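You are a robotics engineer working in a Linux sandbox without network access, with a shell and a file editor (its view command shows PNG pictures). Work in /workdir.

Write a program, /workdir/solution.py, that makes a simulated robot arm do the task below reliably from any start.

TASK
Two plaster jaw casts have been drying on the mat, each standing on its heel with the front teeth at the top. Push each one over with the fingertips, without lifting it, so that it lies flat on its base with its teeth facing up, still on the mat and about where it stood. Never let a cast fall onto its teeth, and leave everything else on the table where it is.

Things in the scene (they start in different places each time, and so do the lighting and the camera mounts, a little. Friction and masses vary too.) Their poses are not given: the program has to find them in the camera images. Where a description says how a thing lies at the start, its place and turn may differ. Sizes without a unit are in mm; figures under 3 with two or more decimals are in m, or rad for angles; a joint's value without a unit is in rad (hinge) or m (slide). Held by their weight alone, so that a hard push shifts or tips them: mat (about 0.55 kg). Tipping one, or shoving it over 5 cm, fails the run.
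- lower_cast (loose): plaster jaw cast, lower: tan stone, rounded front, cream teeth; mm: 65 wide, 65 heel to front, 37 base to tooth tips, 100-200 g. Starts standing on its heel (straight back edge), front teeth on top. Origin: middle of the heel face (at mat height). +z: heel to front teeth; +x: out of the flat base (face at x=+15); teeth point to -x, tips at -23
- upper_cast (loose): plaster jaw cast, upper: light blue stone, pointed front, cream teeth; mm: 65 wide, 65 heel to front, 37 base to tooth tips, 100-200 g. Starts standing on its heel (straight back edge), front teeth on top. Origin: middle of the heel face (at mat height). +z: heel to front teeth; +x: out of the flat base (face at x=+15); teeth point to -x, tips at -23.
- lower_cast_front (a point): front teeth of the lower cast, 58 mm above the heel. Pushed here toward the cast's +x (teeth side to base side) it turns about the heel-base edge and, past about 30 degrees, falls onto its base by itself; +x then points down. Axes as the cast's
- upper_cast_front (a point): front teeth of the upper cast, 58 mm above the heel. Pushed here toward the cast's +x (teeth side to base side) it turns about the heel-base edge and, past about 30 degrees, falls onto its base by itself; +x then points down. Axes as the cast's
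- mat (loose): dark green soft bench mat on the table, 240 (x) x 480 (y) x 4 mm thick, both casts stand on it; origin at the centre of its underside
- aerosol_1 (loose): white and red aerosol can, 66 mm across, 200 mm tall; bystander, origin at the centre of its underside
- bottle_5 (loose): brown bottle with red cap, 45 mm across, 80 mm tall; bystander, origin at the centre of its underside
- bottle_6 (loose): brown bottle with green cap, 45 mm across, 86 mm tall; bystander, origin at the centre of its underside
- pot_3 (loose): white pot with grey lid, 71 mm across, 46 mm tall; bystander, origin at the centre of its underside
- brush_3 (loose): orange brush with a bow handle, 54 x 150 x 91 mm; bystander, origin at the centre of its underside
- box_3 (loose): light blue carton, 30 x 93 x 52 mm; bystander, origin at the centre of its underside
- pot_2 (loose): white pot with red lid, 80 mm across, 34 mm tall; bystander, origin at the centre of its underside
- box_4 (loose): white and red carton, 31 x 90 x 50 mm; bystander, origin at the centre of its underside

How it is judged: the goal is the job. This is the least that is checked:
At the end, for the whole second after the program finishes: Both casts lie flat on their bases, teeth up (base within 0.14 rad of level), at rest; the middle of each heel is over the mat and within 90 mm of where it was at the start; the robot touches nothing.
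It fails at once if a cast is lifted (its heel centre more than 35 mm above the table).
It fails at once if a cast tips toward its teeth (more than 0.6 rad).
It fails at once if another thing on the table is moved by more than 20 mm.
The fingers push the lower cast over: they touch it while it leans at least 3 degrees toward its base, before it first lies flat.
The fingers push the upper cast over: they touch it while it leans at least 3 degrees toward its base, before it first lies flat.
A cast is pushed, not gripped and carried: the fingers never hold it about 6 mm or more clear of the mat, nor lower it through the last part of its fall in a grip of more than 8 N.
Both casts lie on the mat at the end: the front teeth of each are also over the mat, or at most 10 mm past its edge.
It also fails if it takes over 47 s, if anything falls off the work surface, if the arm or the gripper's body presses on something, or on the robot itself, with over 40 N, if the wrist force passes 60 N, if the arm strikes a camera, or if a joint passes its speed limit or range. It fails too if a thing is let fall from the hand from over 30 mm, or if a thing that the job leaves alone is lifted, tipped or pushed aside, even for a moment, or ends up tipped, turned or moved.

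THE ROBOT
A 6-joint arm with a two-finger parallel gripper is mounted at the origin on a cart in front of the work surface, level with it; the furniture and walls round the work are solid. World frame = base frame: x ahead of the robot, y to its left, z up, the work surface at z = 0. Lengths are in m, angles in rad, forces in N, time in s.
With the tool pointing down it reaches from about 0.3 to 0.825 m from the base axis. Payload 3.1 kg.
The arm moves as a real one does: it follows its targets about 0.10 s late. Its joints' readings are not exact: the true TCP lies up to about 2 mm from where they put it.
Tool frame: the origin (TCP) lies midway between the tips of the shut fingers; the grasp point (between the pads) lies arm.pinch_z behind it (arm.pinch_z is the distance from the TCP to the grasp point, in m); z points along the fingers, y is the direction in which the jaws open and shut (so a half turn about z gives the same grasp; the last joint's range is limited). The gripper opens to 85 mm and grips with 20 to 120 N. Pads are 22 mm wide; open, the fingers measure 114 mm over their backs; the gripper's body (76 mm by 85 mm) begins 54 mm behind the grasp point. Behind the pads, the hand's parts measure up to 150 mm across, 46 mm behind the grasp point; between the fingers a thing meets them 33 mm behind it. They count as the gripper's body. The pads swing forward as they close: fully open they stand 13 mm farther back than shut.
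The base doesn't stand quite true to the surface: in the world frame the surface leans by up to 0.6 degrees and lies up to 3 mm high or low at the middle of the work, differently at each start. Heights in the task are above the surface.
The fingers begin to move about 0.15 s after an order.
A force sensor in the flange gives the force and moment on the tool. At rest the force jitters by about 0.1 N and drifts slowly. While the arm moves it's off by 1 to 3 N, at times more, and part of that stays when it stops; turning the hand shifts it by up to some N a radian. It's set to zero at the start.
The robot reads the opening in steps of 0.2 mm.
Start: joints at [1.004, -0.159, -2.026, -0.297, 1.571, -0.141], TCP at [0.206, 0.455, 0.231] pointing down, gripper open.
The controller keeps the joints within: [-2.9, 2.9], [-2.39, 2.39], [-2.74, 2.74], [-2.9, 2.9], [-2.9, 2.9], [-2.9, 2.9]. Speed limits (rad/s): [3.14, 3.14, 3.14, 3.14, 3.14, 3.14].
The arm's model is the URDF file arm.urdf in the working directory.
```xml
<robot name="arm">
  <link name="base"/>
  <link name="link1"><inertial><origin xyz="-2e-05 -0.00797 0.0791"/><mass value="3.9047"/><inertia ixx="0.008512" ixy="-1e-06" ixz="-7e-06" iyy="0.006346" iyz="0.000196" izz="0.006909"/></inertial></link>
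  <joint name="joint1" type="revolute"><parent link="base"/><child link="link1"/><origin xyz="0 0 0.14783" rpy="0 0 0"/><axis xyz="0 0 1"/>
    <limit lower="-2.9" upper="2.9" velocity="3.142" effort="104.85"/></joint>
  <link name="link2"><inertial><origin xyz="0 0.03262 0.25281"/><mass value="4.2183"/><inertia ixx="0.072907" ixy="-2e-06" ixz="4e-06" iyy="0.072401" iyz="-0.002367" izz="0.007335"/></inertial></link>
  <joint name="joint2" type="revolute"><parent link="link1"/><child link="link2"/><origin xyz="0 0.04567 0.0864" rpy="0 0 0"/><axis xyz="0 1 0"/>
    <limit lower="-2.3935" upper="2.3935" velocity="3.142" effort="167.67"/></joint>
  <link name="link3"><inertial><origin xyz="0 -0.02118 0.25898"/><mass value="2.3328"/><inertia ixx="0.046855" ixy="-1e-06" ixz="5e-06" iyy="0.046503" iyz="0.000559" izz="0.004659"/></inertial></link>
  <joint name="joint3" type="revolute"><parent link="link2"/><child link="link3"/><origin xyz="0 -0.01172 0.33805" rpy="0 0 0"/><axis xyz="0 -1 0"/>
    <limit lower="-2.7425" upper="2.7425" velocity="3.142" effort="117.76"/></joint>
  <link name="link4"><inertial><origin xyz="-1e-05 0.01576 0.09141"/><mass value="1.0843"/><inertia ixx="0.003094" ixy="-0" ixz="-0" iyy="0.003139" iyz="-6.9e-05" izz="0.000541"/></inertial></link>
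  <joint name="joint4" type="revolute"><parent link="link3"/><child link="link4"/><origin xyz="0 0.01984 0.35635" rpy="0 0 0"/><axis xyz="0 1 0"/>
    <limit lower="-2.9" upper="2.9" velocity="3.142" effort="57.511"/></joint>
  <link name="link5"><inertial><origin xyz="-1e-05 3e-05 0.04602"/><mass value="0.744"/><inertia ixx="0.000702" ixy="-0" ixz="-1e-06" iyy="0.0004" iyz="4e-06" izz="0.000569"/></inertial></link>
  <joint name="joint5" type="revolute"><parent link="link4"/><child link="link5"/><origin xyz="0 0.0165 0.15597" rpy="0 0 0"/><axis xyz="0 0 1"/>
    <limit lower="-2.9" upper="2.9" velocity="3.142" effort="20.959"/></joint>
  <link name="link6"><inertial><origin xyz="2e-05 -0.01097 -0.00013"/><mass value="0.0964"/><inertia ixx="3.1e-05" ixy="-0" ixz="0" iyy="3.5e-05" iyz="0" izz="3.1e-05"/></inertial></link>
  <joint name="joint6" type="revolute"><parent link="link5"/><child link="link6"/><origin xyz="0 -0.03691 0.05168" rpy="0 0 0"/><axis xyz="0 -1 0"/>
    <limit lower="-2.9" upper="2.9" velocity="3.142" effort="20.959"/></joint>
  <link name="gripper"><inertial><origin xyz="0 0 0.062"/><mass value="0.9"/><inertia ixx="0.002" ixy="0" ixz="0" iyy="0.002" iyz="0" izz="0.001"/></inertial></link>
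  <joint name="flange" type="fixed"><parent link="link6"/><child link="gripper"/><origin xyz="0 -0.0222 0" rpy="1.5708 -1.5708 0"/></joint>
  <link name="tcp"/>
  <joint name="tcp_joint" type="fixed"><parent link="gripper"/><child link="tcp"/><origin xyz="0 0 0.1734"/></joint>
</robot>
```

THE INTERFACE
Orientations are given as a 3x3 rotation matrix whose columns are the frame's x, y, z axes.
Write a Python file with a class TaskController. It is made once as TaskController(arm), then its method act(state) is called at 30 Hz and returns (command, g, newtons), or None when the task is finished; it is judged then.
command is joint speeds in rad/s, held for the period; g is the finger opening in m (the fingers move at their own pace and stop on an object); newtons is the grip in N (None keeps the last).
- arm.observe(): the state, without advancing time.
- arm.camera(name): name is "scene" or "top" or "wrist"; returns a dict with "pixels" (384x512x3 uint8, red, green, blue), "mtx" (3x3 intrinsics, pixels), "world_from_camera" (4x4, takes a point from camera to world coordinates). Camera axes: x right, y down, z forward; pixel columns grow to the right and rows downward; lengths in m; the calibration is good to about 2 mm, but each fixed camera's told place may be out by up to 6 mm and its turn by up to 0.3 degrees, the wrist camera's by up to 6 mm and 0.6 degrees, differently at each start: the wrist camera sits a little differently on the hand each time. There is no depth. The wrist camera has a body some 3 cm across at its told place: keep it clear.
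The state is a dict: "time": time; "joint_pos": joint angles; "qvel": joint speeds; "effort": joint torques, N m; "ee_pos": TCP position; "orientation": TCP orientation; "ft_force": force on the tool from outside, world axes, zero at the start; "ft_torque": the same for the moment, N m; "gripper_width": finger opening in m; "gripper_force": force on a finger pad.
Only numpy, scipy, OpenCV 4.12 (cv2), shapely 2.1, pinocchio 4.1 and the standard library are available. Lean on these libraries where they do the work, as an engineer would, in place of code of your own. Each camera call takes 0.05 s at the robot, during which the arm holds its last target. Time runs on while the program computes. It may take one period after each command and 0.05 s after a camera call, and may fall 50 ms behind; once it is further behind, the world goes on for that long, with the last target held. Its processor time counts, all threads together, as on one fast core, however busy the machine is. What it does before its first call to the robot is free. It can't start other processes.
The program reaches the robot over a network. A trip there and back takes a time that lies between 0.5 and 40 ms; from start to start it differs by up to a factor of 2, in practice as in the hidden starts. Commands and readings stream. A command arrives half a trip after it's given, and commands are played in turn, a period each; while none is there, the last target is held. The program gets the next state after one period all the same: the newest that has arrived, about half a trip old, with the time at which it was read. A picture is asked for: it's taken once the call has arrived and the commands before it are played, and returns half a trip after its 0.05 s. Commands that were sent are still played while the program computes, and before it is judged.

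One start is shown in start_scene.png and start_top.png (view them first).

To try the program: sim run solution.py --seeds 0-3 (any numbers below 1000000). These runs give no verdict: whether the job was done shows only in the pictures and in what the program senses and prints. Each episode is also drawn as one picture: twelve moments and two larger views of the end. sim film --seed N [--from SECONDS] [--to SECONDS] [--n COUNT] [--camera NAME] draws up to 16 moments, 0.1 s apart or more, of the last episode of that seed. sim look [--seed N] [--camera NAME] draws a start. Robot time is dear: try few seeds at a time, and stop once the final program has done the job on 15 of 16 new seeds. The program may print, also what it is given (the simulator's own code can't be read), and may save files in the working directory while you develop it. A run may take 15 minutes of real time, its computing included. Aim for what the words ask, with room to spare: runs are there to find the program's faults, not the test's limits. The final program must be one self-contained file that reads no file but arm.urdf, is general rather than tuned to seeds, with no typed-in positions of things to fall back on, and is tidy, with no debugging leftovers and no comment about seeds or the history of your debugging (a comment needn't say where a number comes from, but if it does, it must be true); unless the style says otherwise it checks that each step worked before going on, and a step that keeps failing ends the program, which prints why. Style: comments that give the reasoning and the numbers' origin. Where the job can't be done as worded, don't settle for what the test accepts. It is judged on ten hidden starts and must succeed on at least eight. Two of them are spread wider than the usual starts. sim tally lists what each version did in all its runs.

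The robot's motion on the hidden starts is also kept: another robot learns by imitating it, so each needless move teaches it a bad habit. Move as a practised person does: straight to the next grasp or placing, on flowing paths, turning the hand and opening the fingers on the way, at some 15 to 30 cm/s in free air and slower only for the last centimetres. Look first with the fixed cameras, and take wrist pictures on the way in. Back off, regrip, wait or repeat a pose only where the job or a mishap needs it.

View /workdir/start_scene.png

View /workdir/start_top.png

```bash
cd /workdir; ls -la; sim --help; sim run --help; sim look --help; sim film --help; nproc
```

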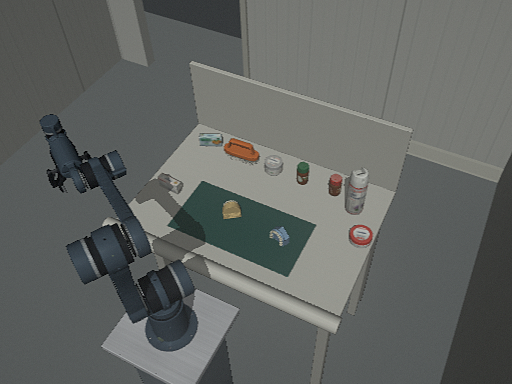

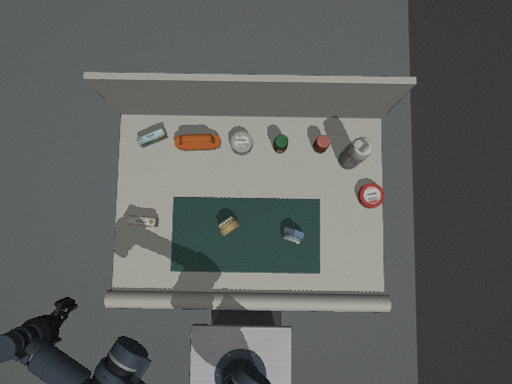

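```text
total 592
drwxr-xr-x  3 agent agent   4096 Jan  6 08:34 .
drwxr-xr-x 23 root  root    4096 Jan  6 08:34 ..
-rw-r--r--  1 agent agent   3044 Jan  1  1970 arm.urdf
drwxr-xr-x  2 agent agent   4096 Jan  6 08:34 pics
-rw-r--r--  1 agent agent 287543 Jan  1  1970 start_scene.png
-rw-r--r--  1 agent agent 298270 Jan  1  1970 start_top.png
usage: sim [-h] {run,look,film,tally} ...

positional arguments:
  {run,look,film,tally}

options:
  -h, --help            show this help message and exit
usage: sim run [-h] [--seeds SEEDS] [--film] program

positional arguments:
  program

options:
  -h, --help     show this help message and exit
  --seeds SEEDS
  --film
usage: sim look [-h] [--seed SEED] [--camera CAMERA]

options:
  -h, --help       show this help message and exit
  --seed SEED
  --camera CAMERA
usage: sim film [-h] [--seed SEED] [--from START] [--to STOP] [--n N]
                [--camera CAMERA]

options:
  -h, --help       show this help message and exit
  --seed SEED
  --from START
  --to STOP
  --n N
  --camera CAMERA
4
```

```bash
cd /workdir; for s in 0 1 2 3; do sim look --seed $s; done; sim look --seed 0 --camera wrist; ls -la pics; python3 -c "import cv2,pinocchio,scipy;print(cv2.__version__)"; python3 -c "import matplotlib"
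```

```text
picture: /workdir/pics/look_1.png
picture: /workdir/pics/look_2.png
picture: /workdir/pics/look_3.png
picture: /workdir/pics/look_4.png
picture: /workdir/pics/look_5.png
total 1416
drwxr-xr-x 2 agent agent   4096 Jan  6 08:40 .
drwxr-xr-x 3 agent agent   4096 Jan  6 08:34 ..
-rw-r--r-- 1 agent agent 286331 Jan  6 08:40 look_1.png
-rw-r--r-- 1 agent agent 289136 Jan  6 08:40 look_2.png
-rw-r--r-- 1 agent agent 293428 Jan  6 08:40 look_3.png
-rw-r--r-- 1 agent agent 293862 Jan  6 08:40 look_4.png
-rw-r--r-- 1 agent agent 274047 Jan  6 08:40 look_5.png
4.12.0
Traceback (most recent call last):
  File "<string>", line 1, in <module>
    import matplotlib
ModuleNotFoundError: No module named 'matplotlib'
```

```bash
cd /workdir; python3 -c "
import cv2,numpy as np
im=[cv2.imread(f'pics/look_{i}.png') for i in range(1,6)]
print([i.shape for i in im])
cv2.imwrite('m.png',np.vstack([np.hstack(im[:2]),np.hstack(im[2:4]),np.hstack([im[4],im[4]])]))
t=cv2.imread('start_top.png')[180:290,160:330]
s=cv2.imread('start_scene.png')[170:280,160:330]
cv2.imwrite('z.png',cv2.resize(np.vstack([t,s]),None,fx=6,fy=6,interpolation=cv2.INTER_NEAREST))
"
```

View /workdir/m.png

View /workdir/z.png

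```text
[(384, 512, 3), (384, 512, 3), (384, 512, 3), (384, 512, 3), (384, 512, 3)]
```

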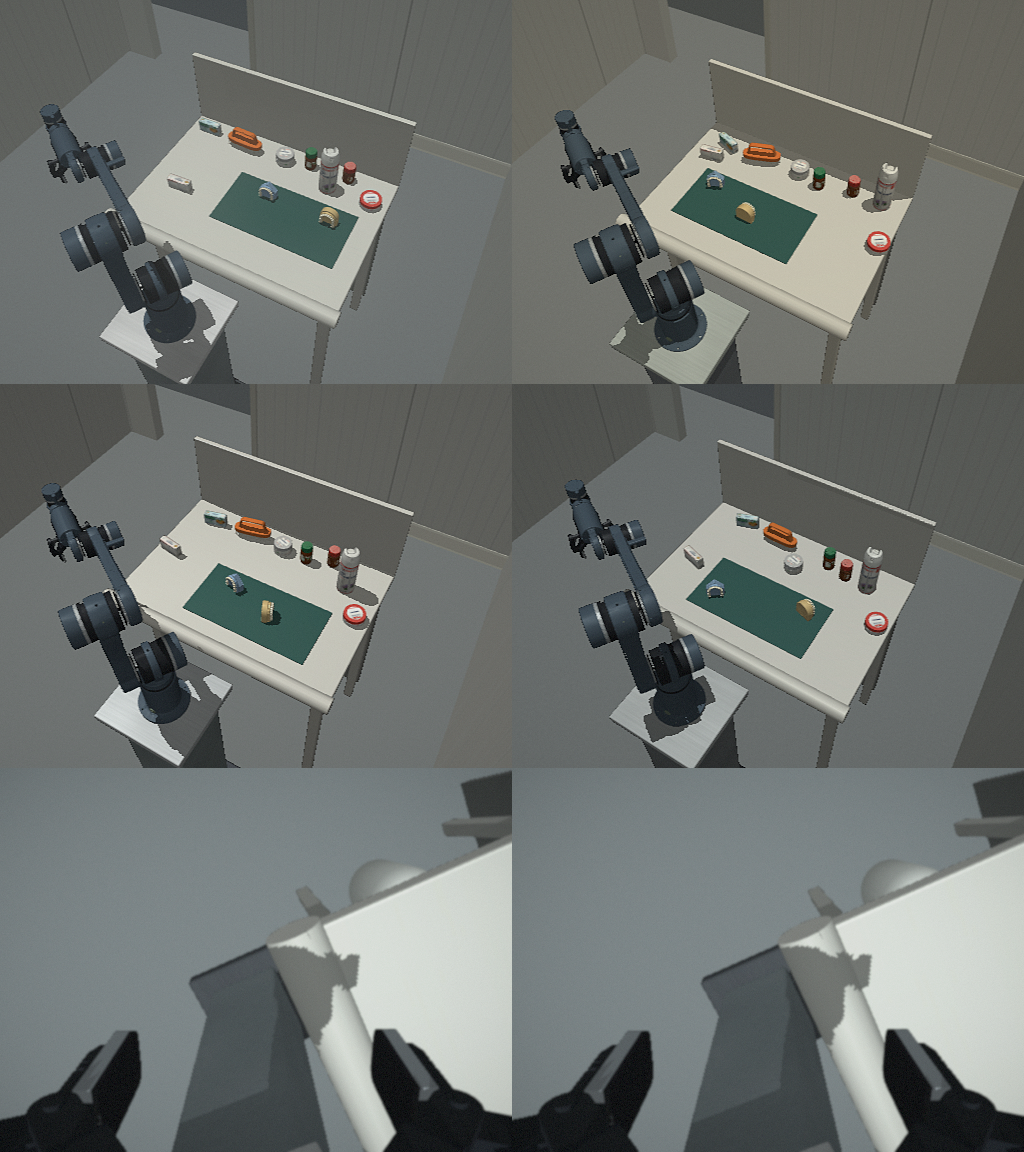

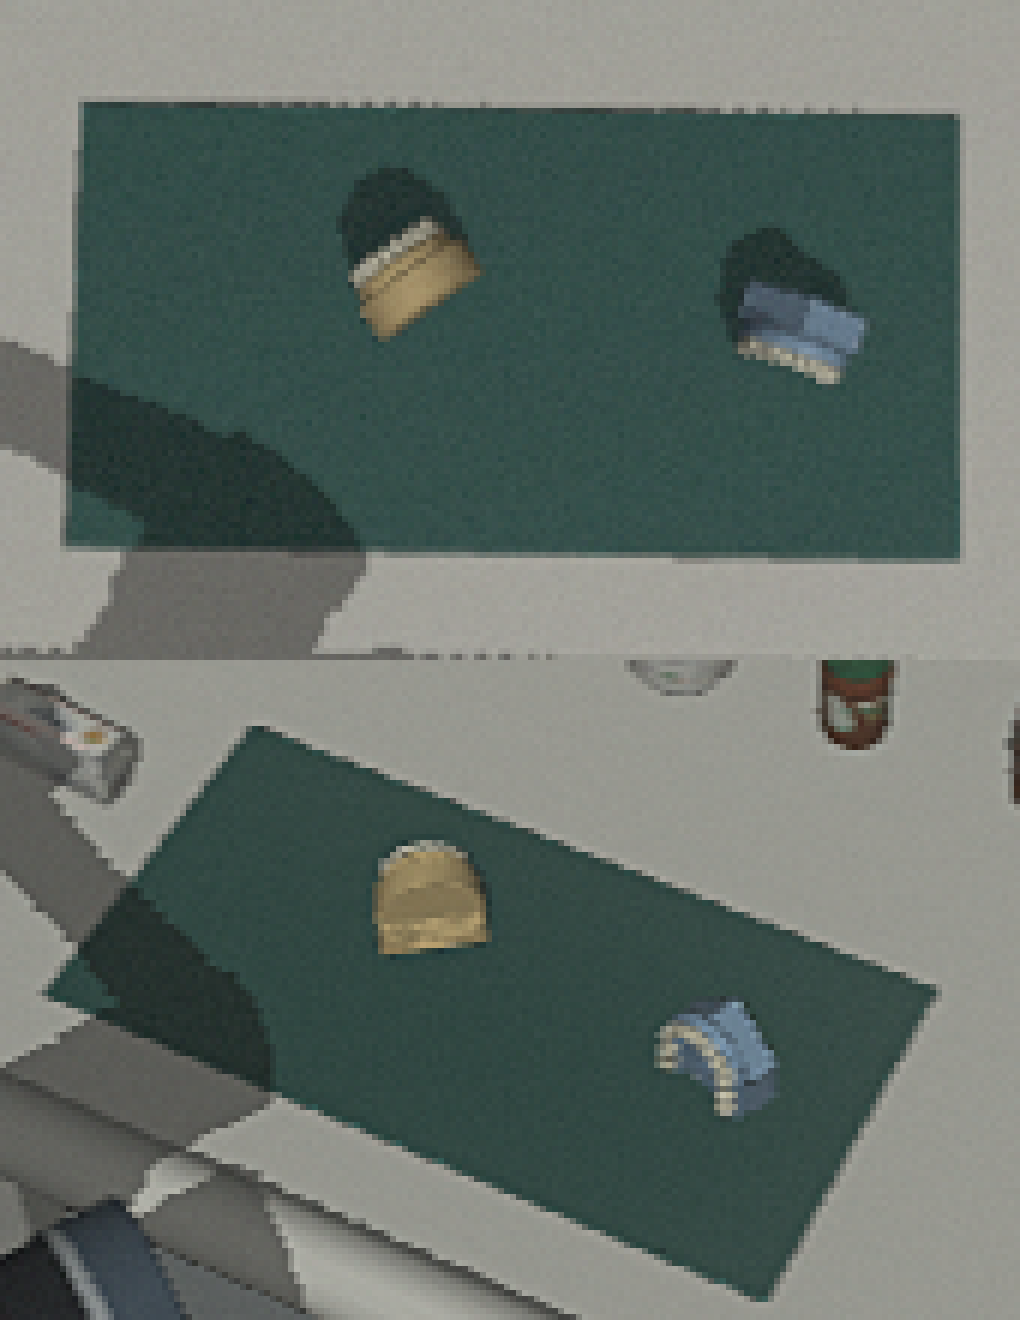

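```bash
cd /workdir; mkdir -p data; cat > rec.py <<'E'
import numpy as np, pickle, os, time
class TaskController:
    def __init__(s, arm):
        d={n:arm.camera(n) for n in ("top","scene","wrist")}
        d['state']=arm.observe(); d['pinch']=arm.pinch_z
        k=len(os.listdir('data'))
        pickle.dump(d,open(f'data/s_{k}_{np.random.default_rng().integers(1e6)}.pkl','wb'))
        np.set_printoptions(precision=4,suppress=True)
        st=d['state']; T=np.eye(4);T[:3,:3]=st['orientation'];T[:3,3]=st['ee_pos']
        print(k, d['top']['world_from_camera'][:3,3], dir(arm) if k==0 else '')
        if k==0:
          for n in ("top","scene","wrist"): print(d[n]['mtx'],d[n]['world_from_camera'])
          print(np.linalg.inv(T)@d['wrist']['world_from_camera'],st,arm.pinch_z)
    def act(s,st): return None
E
time sim run rec.py --seeds 0-11; ls data
```

```text
seed 0: ran (1.46 s)
  peaks (forces smoothed over 0.04 s; joint_speed as a share of its limit): {'wrist_N': 0.07, 'joint_speed': 0.0}
  printed:
    3 [ 0.4421 -0.0321  1.3779] 
seed 1: ran (1.46 s)
  peaks (forces smoothed over 0.04 s; joint_speed as a share of its limit): {'wrist_N': 0.05, 'joint_speed': 0.0}
  printed:
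    0 [ 0.453  -0.0344  1.3715] ['PlanningError', '__class__', '__delattr__', '__dict__', '__dir__', '__doc__', '__eq__', '__format__', '__ge__', '__getattribute__', '__getstate__', '__gt__', '__hash__', '__init__', '__init_subclass__', '__le__', '__lt__', '__module__', '__ne__', '__new__', '__reduce__', '__reduce_ex__', '__repr__', '__setattr__', '__sizeof__', '__str__', '__subclasshook__', '__weakref__', 'camera', 'observe', 'pinch_z']
    [[419.2761   0.     254.7999]
     [  0.     419.2761 196.2443]
     [  0.       0.       1.    ]] [[-0.0192 -0.9973  0.0716  0.453 ]
     [-0.9998  0.0188 -0.0071 -0.0344]
     [ 0.0058 -0.0717 -0.9974  1.3715]
     [ 0.      0.      0.      1.    ]]
    [[517.9239   0.     268.0353]
     [  0.     517.9239 189.4994]
     [  0.       0.       1.    ]] [[ 0.4818 -0.6745  0.5593 -0.4596]
     [-0.8762 -0.3656  0.314  -0.6164]
     [-0.0073 -0.6414 -0.7672  1.5036]
     [ 0.      0.      0.      1.    ]]
    [[390.1696   0.     259.1552]
     [  0.     390.1696 184.0863]
     [  0.       0.       1.    ]] [[ 0.9114 -0.3912 -0.1273  0.2374]
     [-0.4114 -0.8701 -0.2715  0.5181]
     [-0.0046  0.2999 -0.954   0.3685]
     [ 0.      0.      0.      1.    ]]
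    [[-0.0003 -0.958  -0.2869  0.0718]
     [ 1.     -0.0004  0.0003  0.0039]
     [-0.0004 -0.2869  0.958  -0.1434]
     [ 0.      0.      0.      1.    ]] {'time': 0.1583, 'joint_pos': array([ 1.0062, -0.1586, -2.0329, -0.2894,  1.5738, -0.141 ]), 'qvel': array([ 0.0018, -0.0023,  0.0019,  0.0009,  0.0009, -0.0002]), 'effort': array([ -0.1422, -23.3927,  18.2351,  -4.4126,  -0.0219,   0.0059]), 'ee_pos': array([0.2028, 0.4528, 0.2261]), 'orientation': array([[ 0.411 ,  0.9116, -0.0101],
           [ 0.9115, -0.4111, -0.0103],
           [-0.0135, -0.0049, -0.9999]]), 'ft_force': array([ 0.0301,  0.254 , -0.056 ]), 'ft_torque': array([-0.0003, -0.0109,  0.0027]), 'gripper_force': 0.0, 'gripper_width': 0.08547} 0.0187
seed 2: ran (1.46 s)
  peaks (forces smoothed over 0.04 s; joint_speed as a share of its limit): {'wrist_N': 0.08, 'joint_speed': 0.0}
  printed:
    1 [ 0.4254 -0.0524  1.3986] 
seed 3: ran (1.46 s)
  peaks (forces smoothed over 0.04 s; joint_speed as a share of its limit): {'wrist_N': 0.01, 'joint_speed': 0.0}
  printed:
    2 [ 0.4293 -0.0471  1.3907] 
seed 4: ran (1.46 s)
  peaks (forces smoothed over 0.04 s; joint_speed as a share of its limit): {'wrist_N': 0.06, 'joint_speed': 0.0}
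  printed:
    5 [ 0.4519 -0.0345  1.3709] 
seed 5: ran (1.46 s)
  peaks (forces smoothed over 0.04 s; joint_speed as a share of its limit): {'wrist_N': 0.04, 'joint_speed': 0.0}
  printed:
    6 [ 0.4185 -0.0488  1.3964] 
seed 6: ran (1.46 s)
  peaks (forces smoothed over 0.04 s; joint_speed as a share of its limit): {'wrist_N': 0.02, 'joint_speed': 0.0}
  printed:
    4 [ 0.436  -0.0579  1.4015] 
seed 7: ran (1.46 s)
  peaks (forces smoothed over 0.04 s; joint_speed as a share of its limit): {'wrist_N': 0.07, 'joint_speed': 0.0}
  printed:
    7 [ 0.4365 -0.0374  1.3682] 
seed 8: ran (1.46 s)
  peaks (forces smoothed over 0.04 s; joint_speed as a share of its limit): {'wrist_N': 0.06, 'joint_speed': 0.0}
  printed:
    11 [ 0.4219 -0.0292  1.3893] 
seed 9: ran (1.46 s)
  peaks (forces smoothed over 0.04 s; joint_speed as a share of its limit): {'wrist_N': 0.02, 'joint_speed': 0.0}
  printed:
    9 [ 0.4252 -0.0366  1.3947] 
seed 10: ran (1.46 s)
  peaks (forces smoothed over 0.04 s; joint_speed as a share of its limit): {'wrist_N': 1.25, 'joint_speed': 0.01}
  printed:
    10 [ 0.4404 -0.0458  1.4034] 
seed 11: ran (1.46 s)
  peaks (forces smoothed over 0.04 s; joint_speed as a share of its limit): {'wrist_N': 0.05, 'joint_speed': 0.0}
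  printed:
    8 [ 0.4138 -0.0338  1.3652] 
12 run
s_0_456766.pkl
s_10_765681.pkl
s_11_123165.pkl
s_1_713214.pkl
s_2_272067.pkl
s_3_963248.pkl
s_4_203261.pkl
s_5_263449.pkl
s_6_17679.pkl
s_7_309769.pkl
s_8_296028.pkl
s_9_425030.pkl

real	0m12.891s
user	0m0.030s
sys	0m0.004s
```

```bash
cd /workdir; cd data; i=0; for k in 3 0 1 2 5 6 4 7 11 9 10 8; do mv s_${k}_*.pkl start$i.pkl; i=$((i+1)); done; cd ..
cat > v1.py <<'E'
import cv2,numpy as np,pickle
out=[];o2=[]
for i in range(12):
    d=pickle.load(open(f'data/start{i}.pkl','rb'))
    out.append(cv2.resize(d['top']['pixels'][70:310,90:420,::-1],None,fx=1.6,fy=1.6,interpolation=cv2.INTER_CUBIC))
    o2.append(cv2.resize(d['scene']['pixels'][90:330,100:430,::-1],None,fx=1.6,fy=1.6,interpolation=cv2.INTER_CUBIC))
cv2.imwrite('m.png',np.vstack([np.hstack(out[i:i+3]) for i in range(0,12,3)]))
cv2.imwrite('z.png',np.vstack([np.hstack(o2[i:i+3]) for i in range(0,12,3)]))
E
python3 v1.py
```

View /workdir/m.png

View /workdir/z.png

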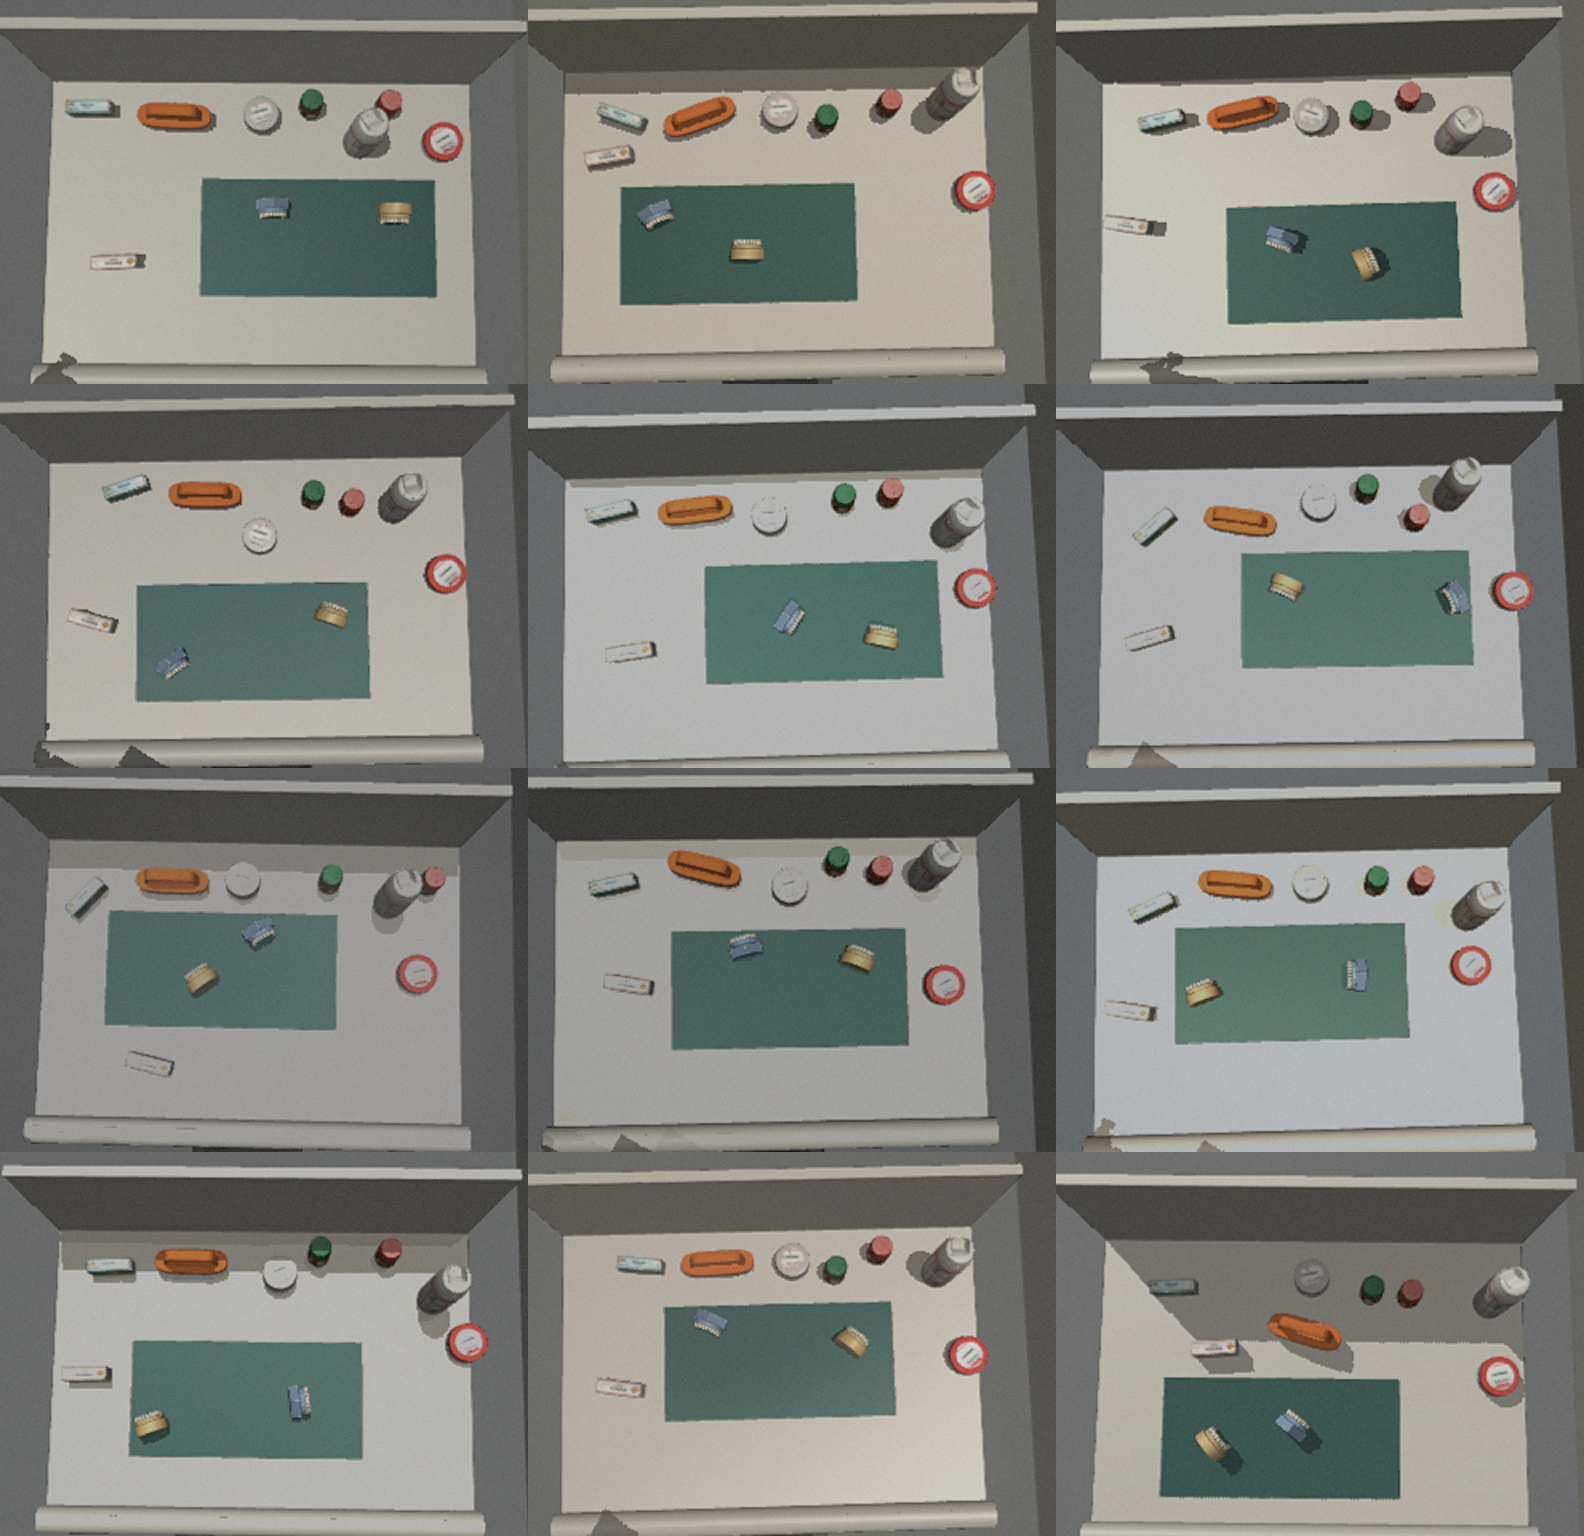

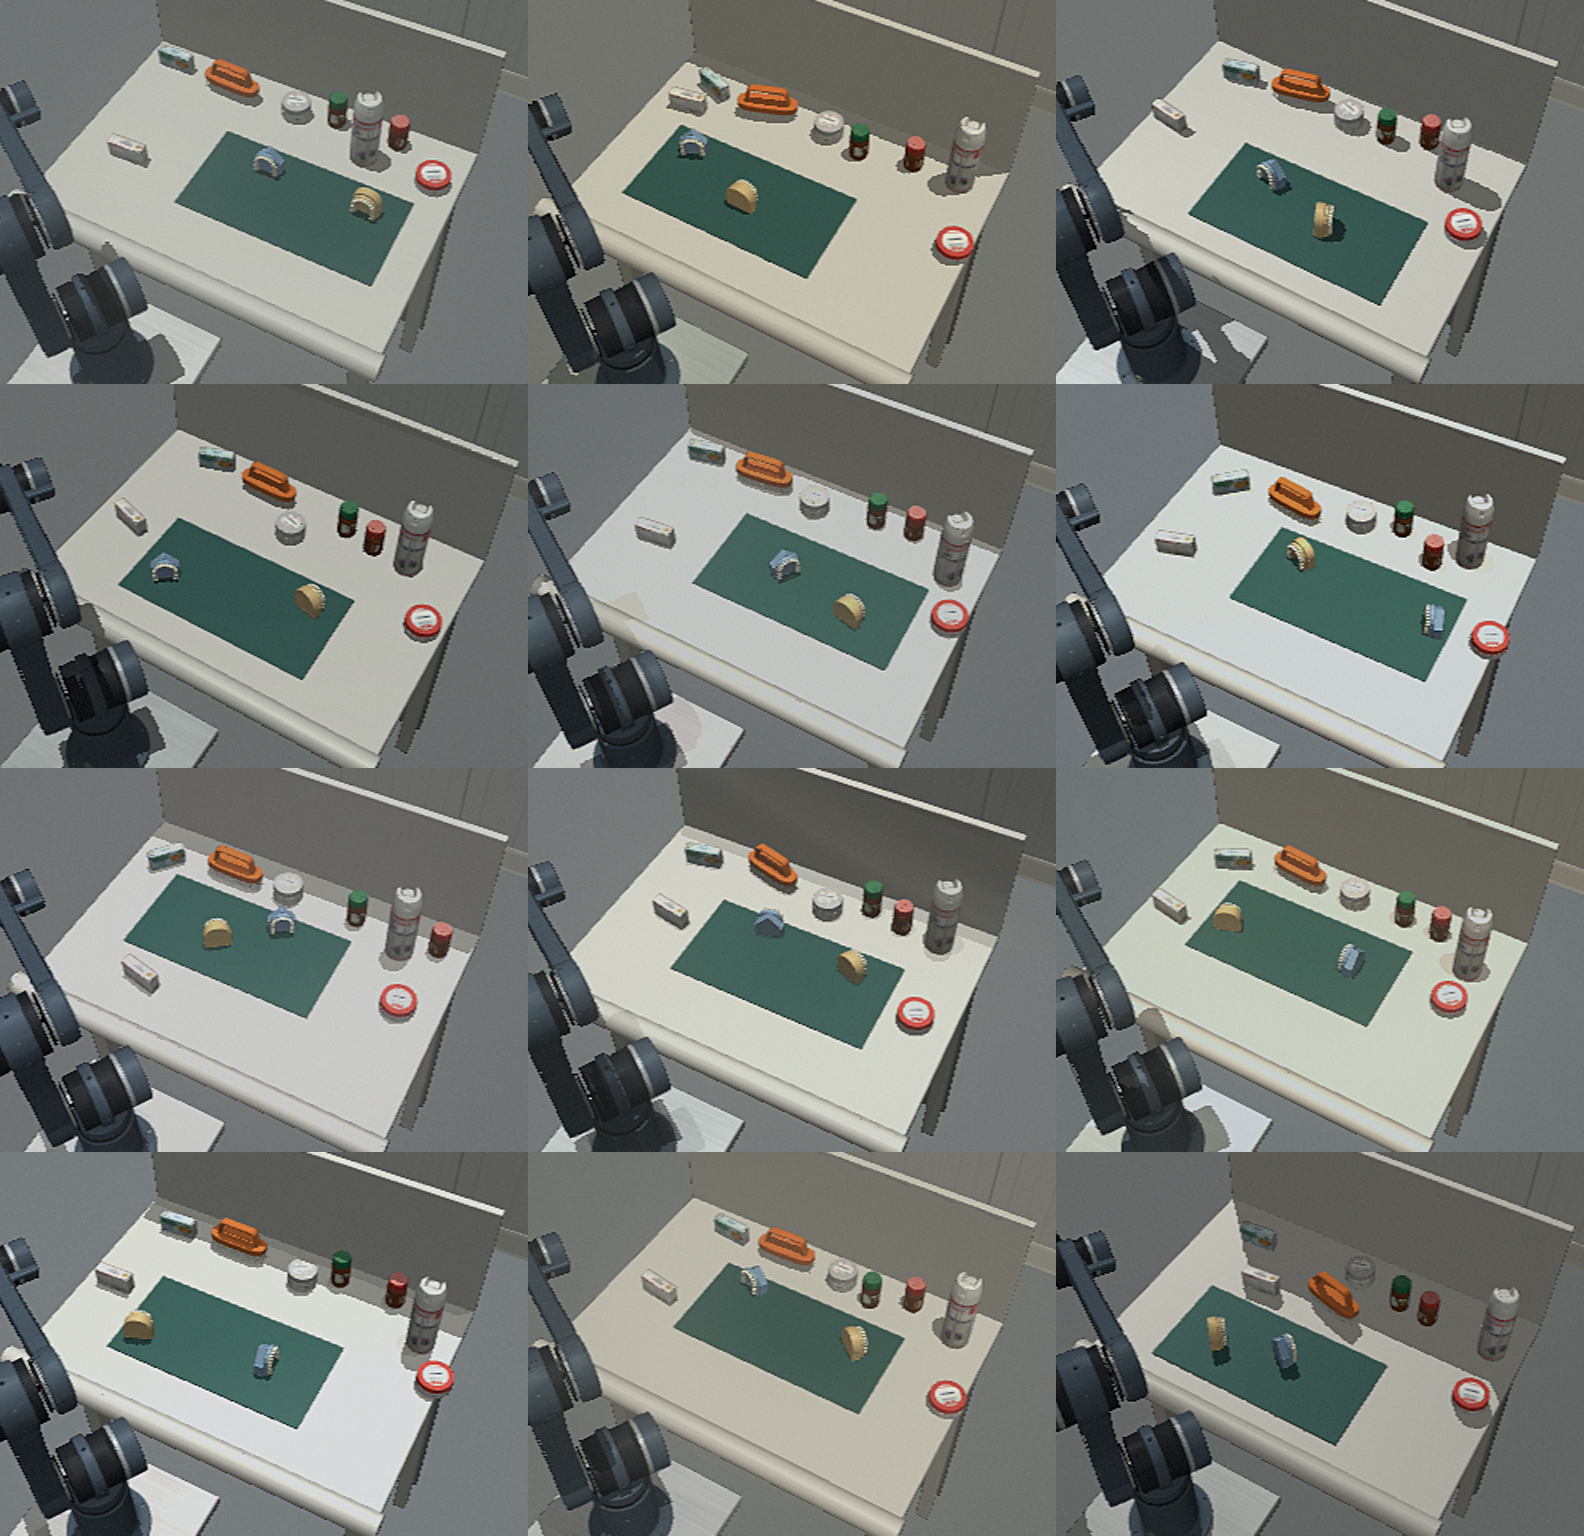

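```bash
cd /workdir; cat > v2.py <<'E'
import cv2,numpy as np,pickle
np.set_printoptions(precision=3,suppress=True)
def back(c,uv,z):
    uv=np.atleast_2d(uv).astype(float);r=np.c_[uv,np.ones(len(uv))]@np.linalg.inv(c['mtx']).T@c['world_from_camera'][:3,:3].T
    o=c['world_from_camera'][:3,3];return o+r*((z-o[2])/r[:,2])[:,None]
def coarse(c):
    im=c['pixels'].astype(float);R,G,B=im.transpose(2,0,1)
    m=((G>1.25*R)&(G>B*1.0)&(G>25)).astype(np.uint8)
    n,l,st,_=cv2.connectedComponentsWithStats(m);m=l==1+np.argmax(st[1:,4])
    hull=cv2.convexHull(np.argwhere(m)[:,::-1].astype(np.int32));H=cv2.fillConvexPoly(np.zeros(m.shape,np.uint8),hull,1)
    rect=cv2.minAreaRect((back(c,hull[:,0],.004)[:,:2]*1000).astype(np.float32))
    ring=(cv2.dilate(H,np.ones((13,13)))>0)&~(cv2.dilate(H,np.ones((5,5)))>0)
    w=np.median(im[ring],0);im2=im/w;R,G,B=im2.transpose(2,0,1)
    out=[]
    for k in (R>1.4*B,(B>1.25*R)&(B>1.12*G)):
        n,l,st,ce=cv2.connectedComponentsWithStats((k&(H>0)).astype(np.uint8));j=1+np.argmax(st[1:,4])
        near=cv2.dilate((l==j).astype(np.uint8),np.ones((7,7)))>0
        t=near&(H>0)&(R<1.3*B)&(R>.97*B)&(R>.95*G)&(R>.5)
        p=back(c,ce[j],.04)[0];q=back(c,np.argwhere(t)[:,::-1].mean(0),.04)[0]
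        out.append((p[:2],np.arctan2(*(p-q)[1::-1]),np.median(im2[l==j],0),np.median(im2[t],0)))
    return rect,w,np.median(im[m],0)/w,out
if __name__=='__main__':
  for i in range(12):
    d=pickle.load(open(f'data/start{i}.pkl','rb'))
    for n in('top','scene'):
        r,w,mm,o=coarse(d[n]);print(i,n,np.array(r[0]),np.array(r[1]),round(r[2],1),w,mm)
        if n=='top':
            for x in o:print('    ',x[0],round(np.degrees(x[1])),x[2],x[3])
E
python3 v2.py
cat > rec2.py <<'E'
import pinocchio as pin
from scipy.spatial.transform import Rotation as Ro, Slerp
E
sed '/^if __name/,$d' v2.py >> rec2.py; cat >> rec2.py <<'E'
def down(h): return np.array([[np.cos(h),np.sin(h),0],[np.sin(h),-np.cos(h),0],[0,0,-1]])
class TaskController:
    def __init__(s,arm):
        s.arm=arm;s.m=pin.buildModelFromUrdf('arm.urdf');s.d=s.m.createData();s.f=s.m.getFrameId('tcp');s.g=s.run();s.pics=[];s.log=[]
    def ik(s,p,R):
        q=s.q.copy()
        for _ in range(4):
            pin.framesForwardKinematics(s.m,s.d,q);T=s.d.oMf[s.f]
            J=pin.computeFrameJacobian(s.m,s.d,q,s.f,pin.LOCAL_WORLD_ALIGNED)
            q+=np.linalg.solve(J,np.r_[p-T.translation,pin.log3(R@T.rotation.T)])
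        return q
    def go(s,p,h,T):
        n=int(T*30);p=np.array(p)
        for i in range(1,n+1):
            u=i/n;u=u*u*(3-2*u);q=s.ik(s.p+(p-s.p)*u,down(s.h+(h-s.h)*u));v=(q-s.q)*30;s.q=q;yield v
        s.p=p;s.h=h
    def snap(s,tag,w=6):
        for _ in range(w): yield np.zeros(6)
        s.pics.append((tag,s.arm.camera('wrist'),s.st))
    def run(s):
        top=s.arm.camera('top');sc=s.arm.camera('scene');s.pics+=[('top',top,s.st),('scene',sc,s.st)]
        s.q=s.st['joint_pos'].copy();s.p=s.st['ee_pos'].copy();R=s.st['orientation'];s.h=np.arctan2(R[1,0],R[0,0])
        for k,(c,a,_,_) in enumerate(coarse(top)[3]):
            d=np.array([np.cos(a),np.sin(a)]);h=min((a+np.pi/2+j*np.pi for j in range(-3,3)),key=abs)
            e=np.array([np.cos(h),np.sin(h)])
            for tag,off,z in(('a',-.05*d,.15),('b',-.11*d-.03*e,.09),('c',.09*d-.03*e,.09),('d',-.045*e,.085),('e',-.055*d,.085),('f',-.055*d,.054)):
                yield from s.go([*(c+off),z],h,2.2 if tag=='a' else .9);yield from s.snap(f'{k}{tag}')
            yield from s.go([*(c+.025*d),.068],h,1.6);yield from s.snap(f'{k}g')
            yield from s.go([*(c+.025*d),.11],h,.6);yield from s.snap(f'{k}h')
            yield from s.go([*(c+.045*d-.05*e),.075],h,.6);yield from s.snap(f'{k}i')
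            yield from s.go([*(c+.025*d),.11],h,.6)
        s.pics+=[('top2',s.arm.camera('top'),s.st),('scene2',s.arm.camera('scene'),s.st)]
        pickle.dump((s.pics,s.log),open('data/tour.pkl','wb'))
    def act(s,st):
        s.st=st;v=next(s.g,None)
        s.log.append((st,s.q.copy()))
        return None if v is None else (v,0.,20)
E
sim run rec2.py --seeds 4
```

```text
0 top [ 515.597 -137.837] [235.987 477.075] 0.1 [176. 172. 162.] [0.375 0.535 0.531]
     [ 0.567 -0.288] 1 [0.866 0.779 0.593] [0.81  0.782 0.719]
     [ 0.578 -0.043] -5 [0.54  0.654 0.772] [0.903 0.89  0.83 ]
0 scene [ 508.36  -136.538] [479.44  239.187] 89.4 [190. 191. 182.] [0.347 0.487 0.478]
1 top [469.971  66.677] [475.797 236.495] 90.0 [184. 177. 160.] [0.342 0.508 0.506]
     [0.453 0.048] 174 [0.88  0.78  0.588] [0.87  0.881 0.838]
     [0.537 0.229] 21 [0.554 0.672 0.8  ] [0.837 0.816 0.781]
1 scene [476.451  62.786] [477.903 238.261] 90.0 [197. 192. 174.] [0.264 0.438 0.431]
2 top [445.268 -82.21 ] [477.598 236.889] 90.0 [194. 189. 176.] [0.34  0.492 0.483]
     [ 0.44  -0.122] 115 [0.814 0.73  0.551] [0.75  0.73  0.682]
     [0.499 0.039] -25 [0.459 0.556 0.665] [0.814 0.815 0.764]
2 scene [436.777 -75.46 ] [480.308 239.657] 89.7 [200. 199. 189.] [0.28  0.447 0.434]
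3 top [452.557 -14.612] [236.288 474.065] 0.1 [182. 178. 170.] [0.451 0.601 0.6  ]
     [ 0.5   -0.174] 157 [0.797 0.713 0.538] [0.78  0.77  0.694]
     [0.413 0.148] 29 [0.505 0.607 0.724] [0.764 0.764 0.718]
3 scene [450.213 -10.703] [239.915 476.404] 0.1 [184. 185. 176.] [0.272 0.443 0.432]
4 top [ 516.804 -109.055] [475.486 236.708] 89.7 [180. 181. 179.] [0.444 0.619 0.587]
     [ 0.479 -0.221] 160 [0.914 0.798 0.573] [0.936 0.925 0.802]
     [ 0.526 -0.037] 55 [0.606 0.713 0.816] [0.856 0.851 0.799]
4 scene [ 517.413 -108.254] [238.598 477.693] 0.2 [193. 196. 194.] [0.347 0.5   0.469]
5 top [ 528.726 -117.594] [471.462 235.398] 89.8 [176. 177. 178.] [0.489 0.65  0.596]
     [0.577 0.025] -25 [0.926 0.802 0.556] [0.835 0.825 0.77 ]
     [ 0.522 -0.327] -86 [0.614 0.712 0.798] [0.801 0.808 0.764]
5 scene [ 527.102 -117.294] [477.486 238.801] 89.9 [205. 210. 208.] [0.302 0.476 0.433]
6 top [564.405  41.063] [236.986 476.883] 0.2 [158. 156. 155.] [0.506 0.673 0.652]
     [0.532 0.095] 159 [0.924 0.827 0.626] [0.956 0.962 0.819]
     [ 0.647 -0.033] 29 [0.62  0.731 0.842] [0.861 0.859 0.832]
6 scene [569.887  50.233] [239.423 479.461] 0.1 [201. 201. 200.] [0.338 0.498 0.47 ]
7 top [526.252 -58.2  ] [236.823 476.424] 0.1 [163. 162. 159.] [0.423 0.586 0.566]
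     [ 0.578 -0.193] 153 [0.853 0.747 0.547] [0.88  0.864 0.786]
     [0.605 0.03 ] -168 [0.546 0.66  0.755] [0.917 0.901 0.858]
7 scene [518.336 -58.249] [478.817 239.639] 89.6 [209. 211. 198.] [0.316 0.464 0.455]
seed 4: ran (26.25 s)
  peaks (forces smoothed over 0.04 s; joint_speed as a share of its limit): {'wrist_N': 12.19, 'joint_speed': 0.45}
seed 4 drawn, picture: /workdir/pics/film_13_4.png
1 run
Traceback (most recent call last):
  File "/workdir/v2.py", line 26, in <module>
    r,w,mm,o=coarse(d[n]);print(i,n,np.array(r[0]),np.array(r[1]),round(r[2],1),w,mm)
             ~~~~~~^^^^^^
  File "/workdir/v2.py", line 16, in coarse
    n,l,st,ce=cv2.connectedComponentsWithStats((k&(H>0)).astype(np.uint8));j=1+np.argmax(st[1:,4])
                                                                               ~~~~~~~~~^^^^^^^^^^
ValueError: attempt to get argmax of an empty sequence
```

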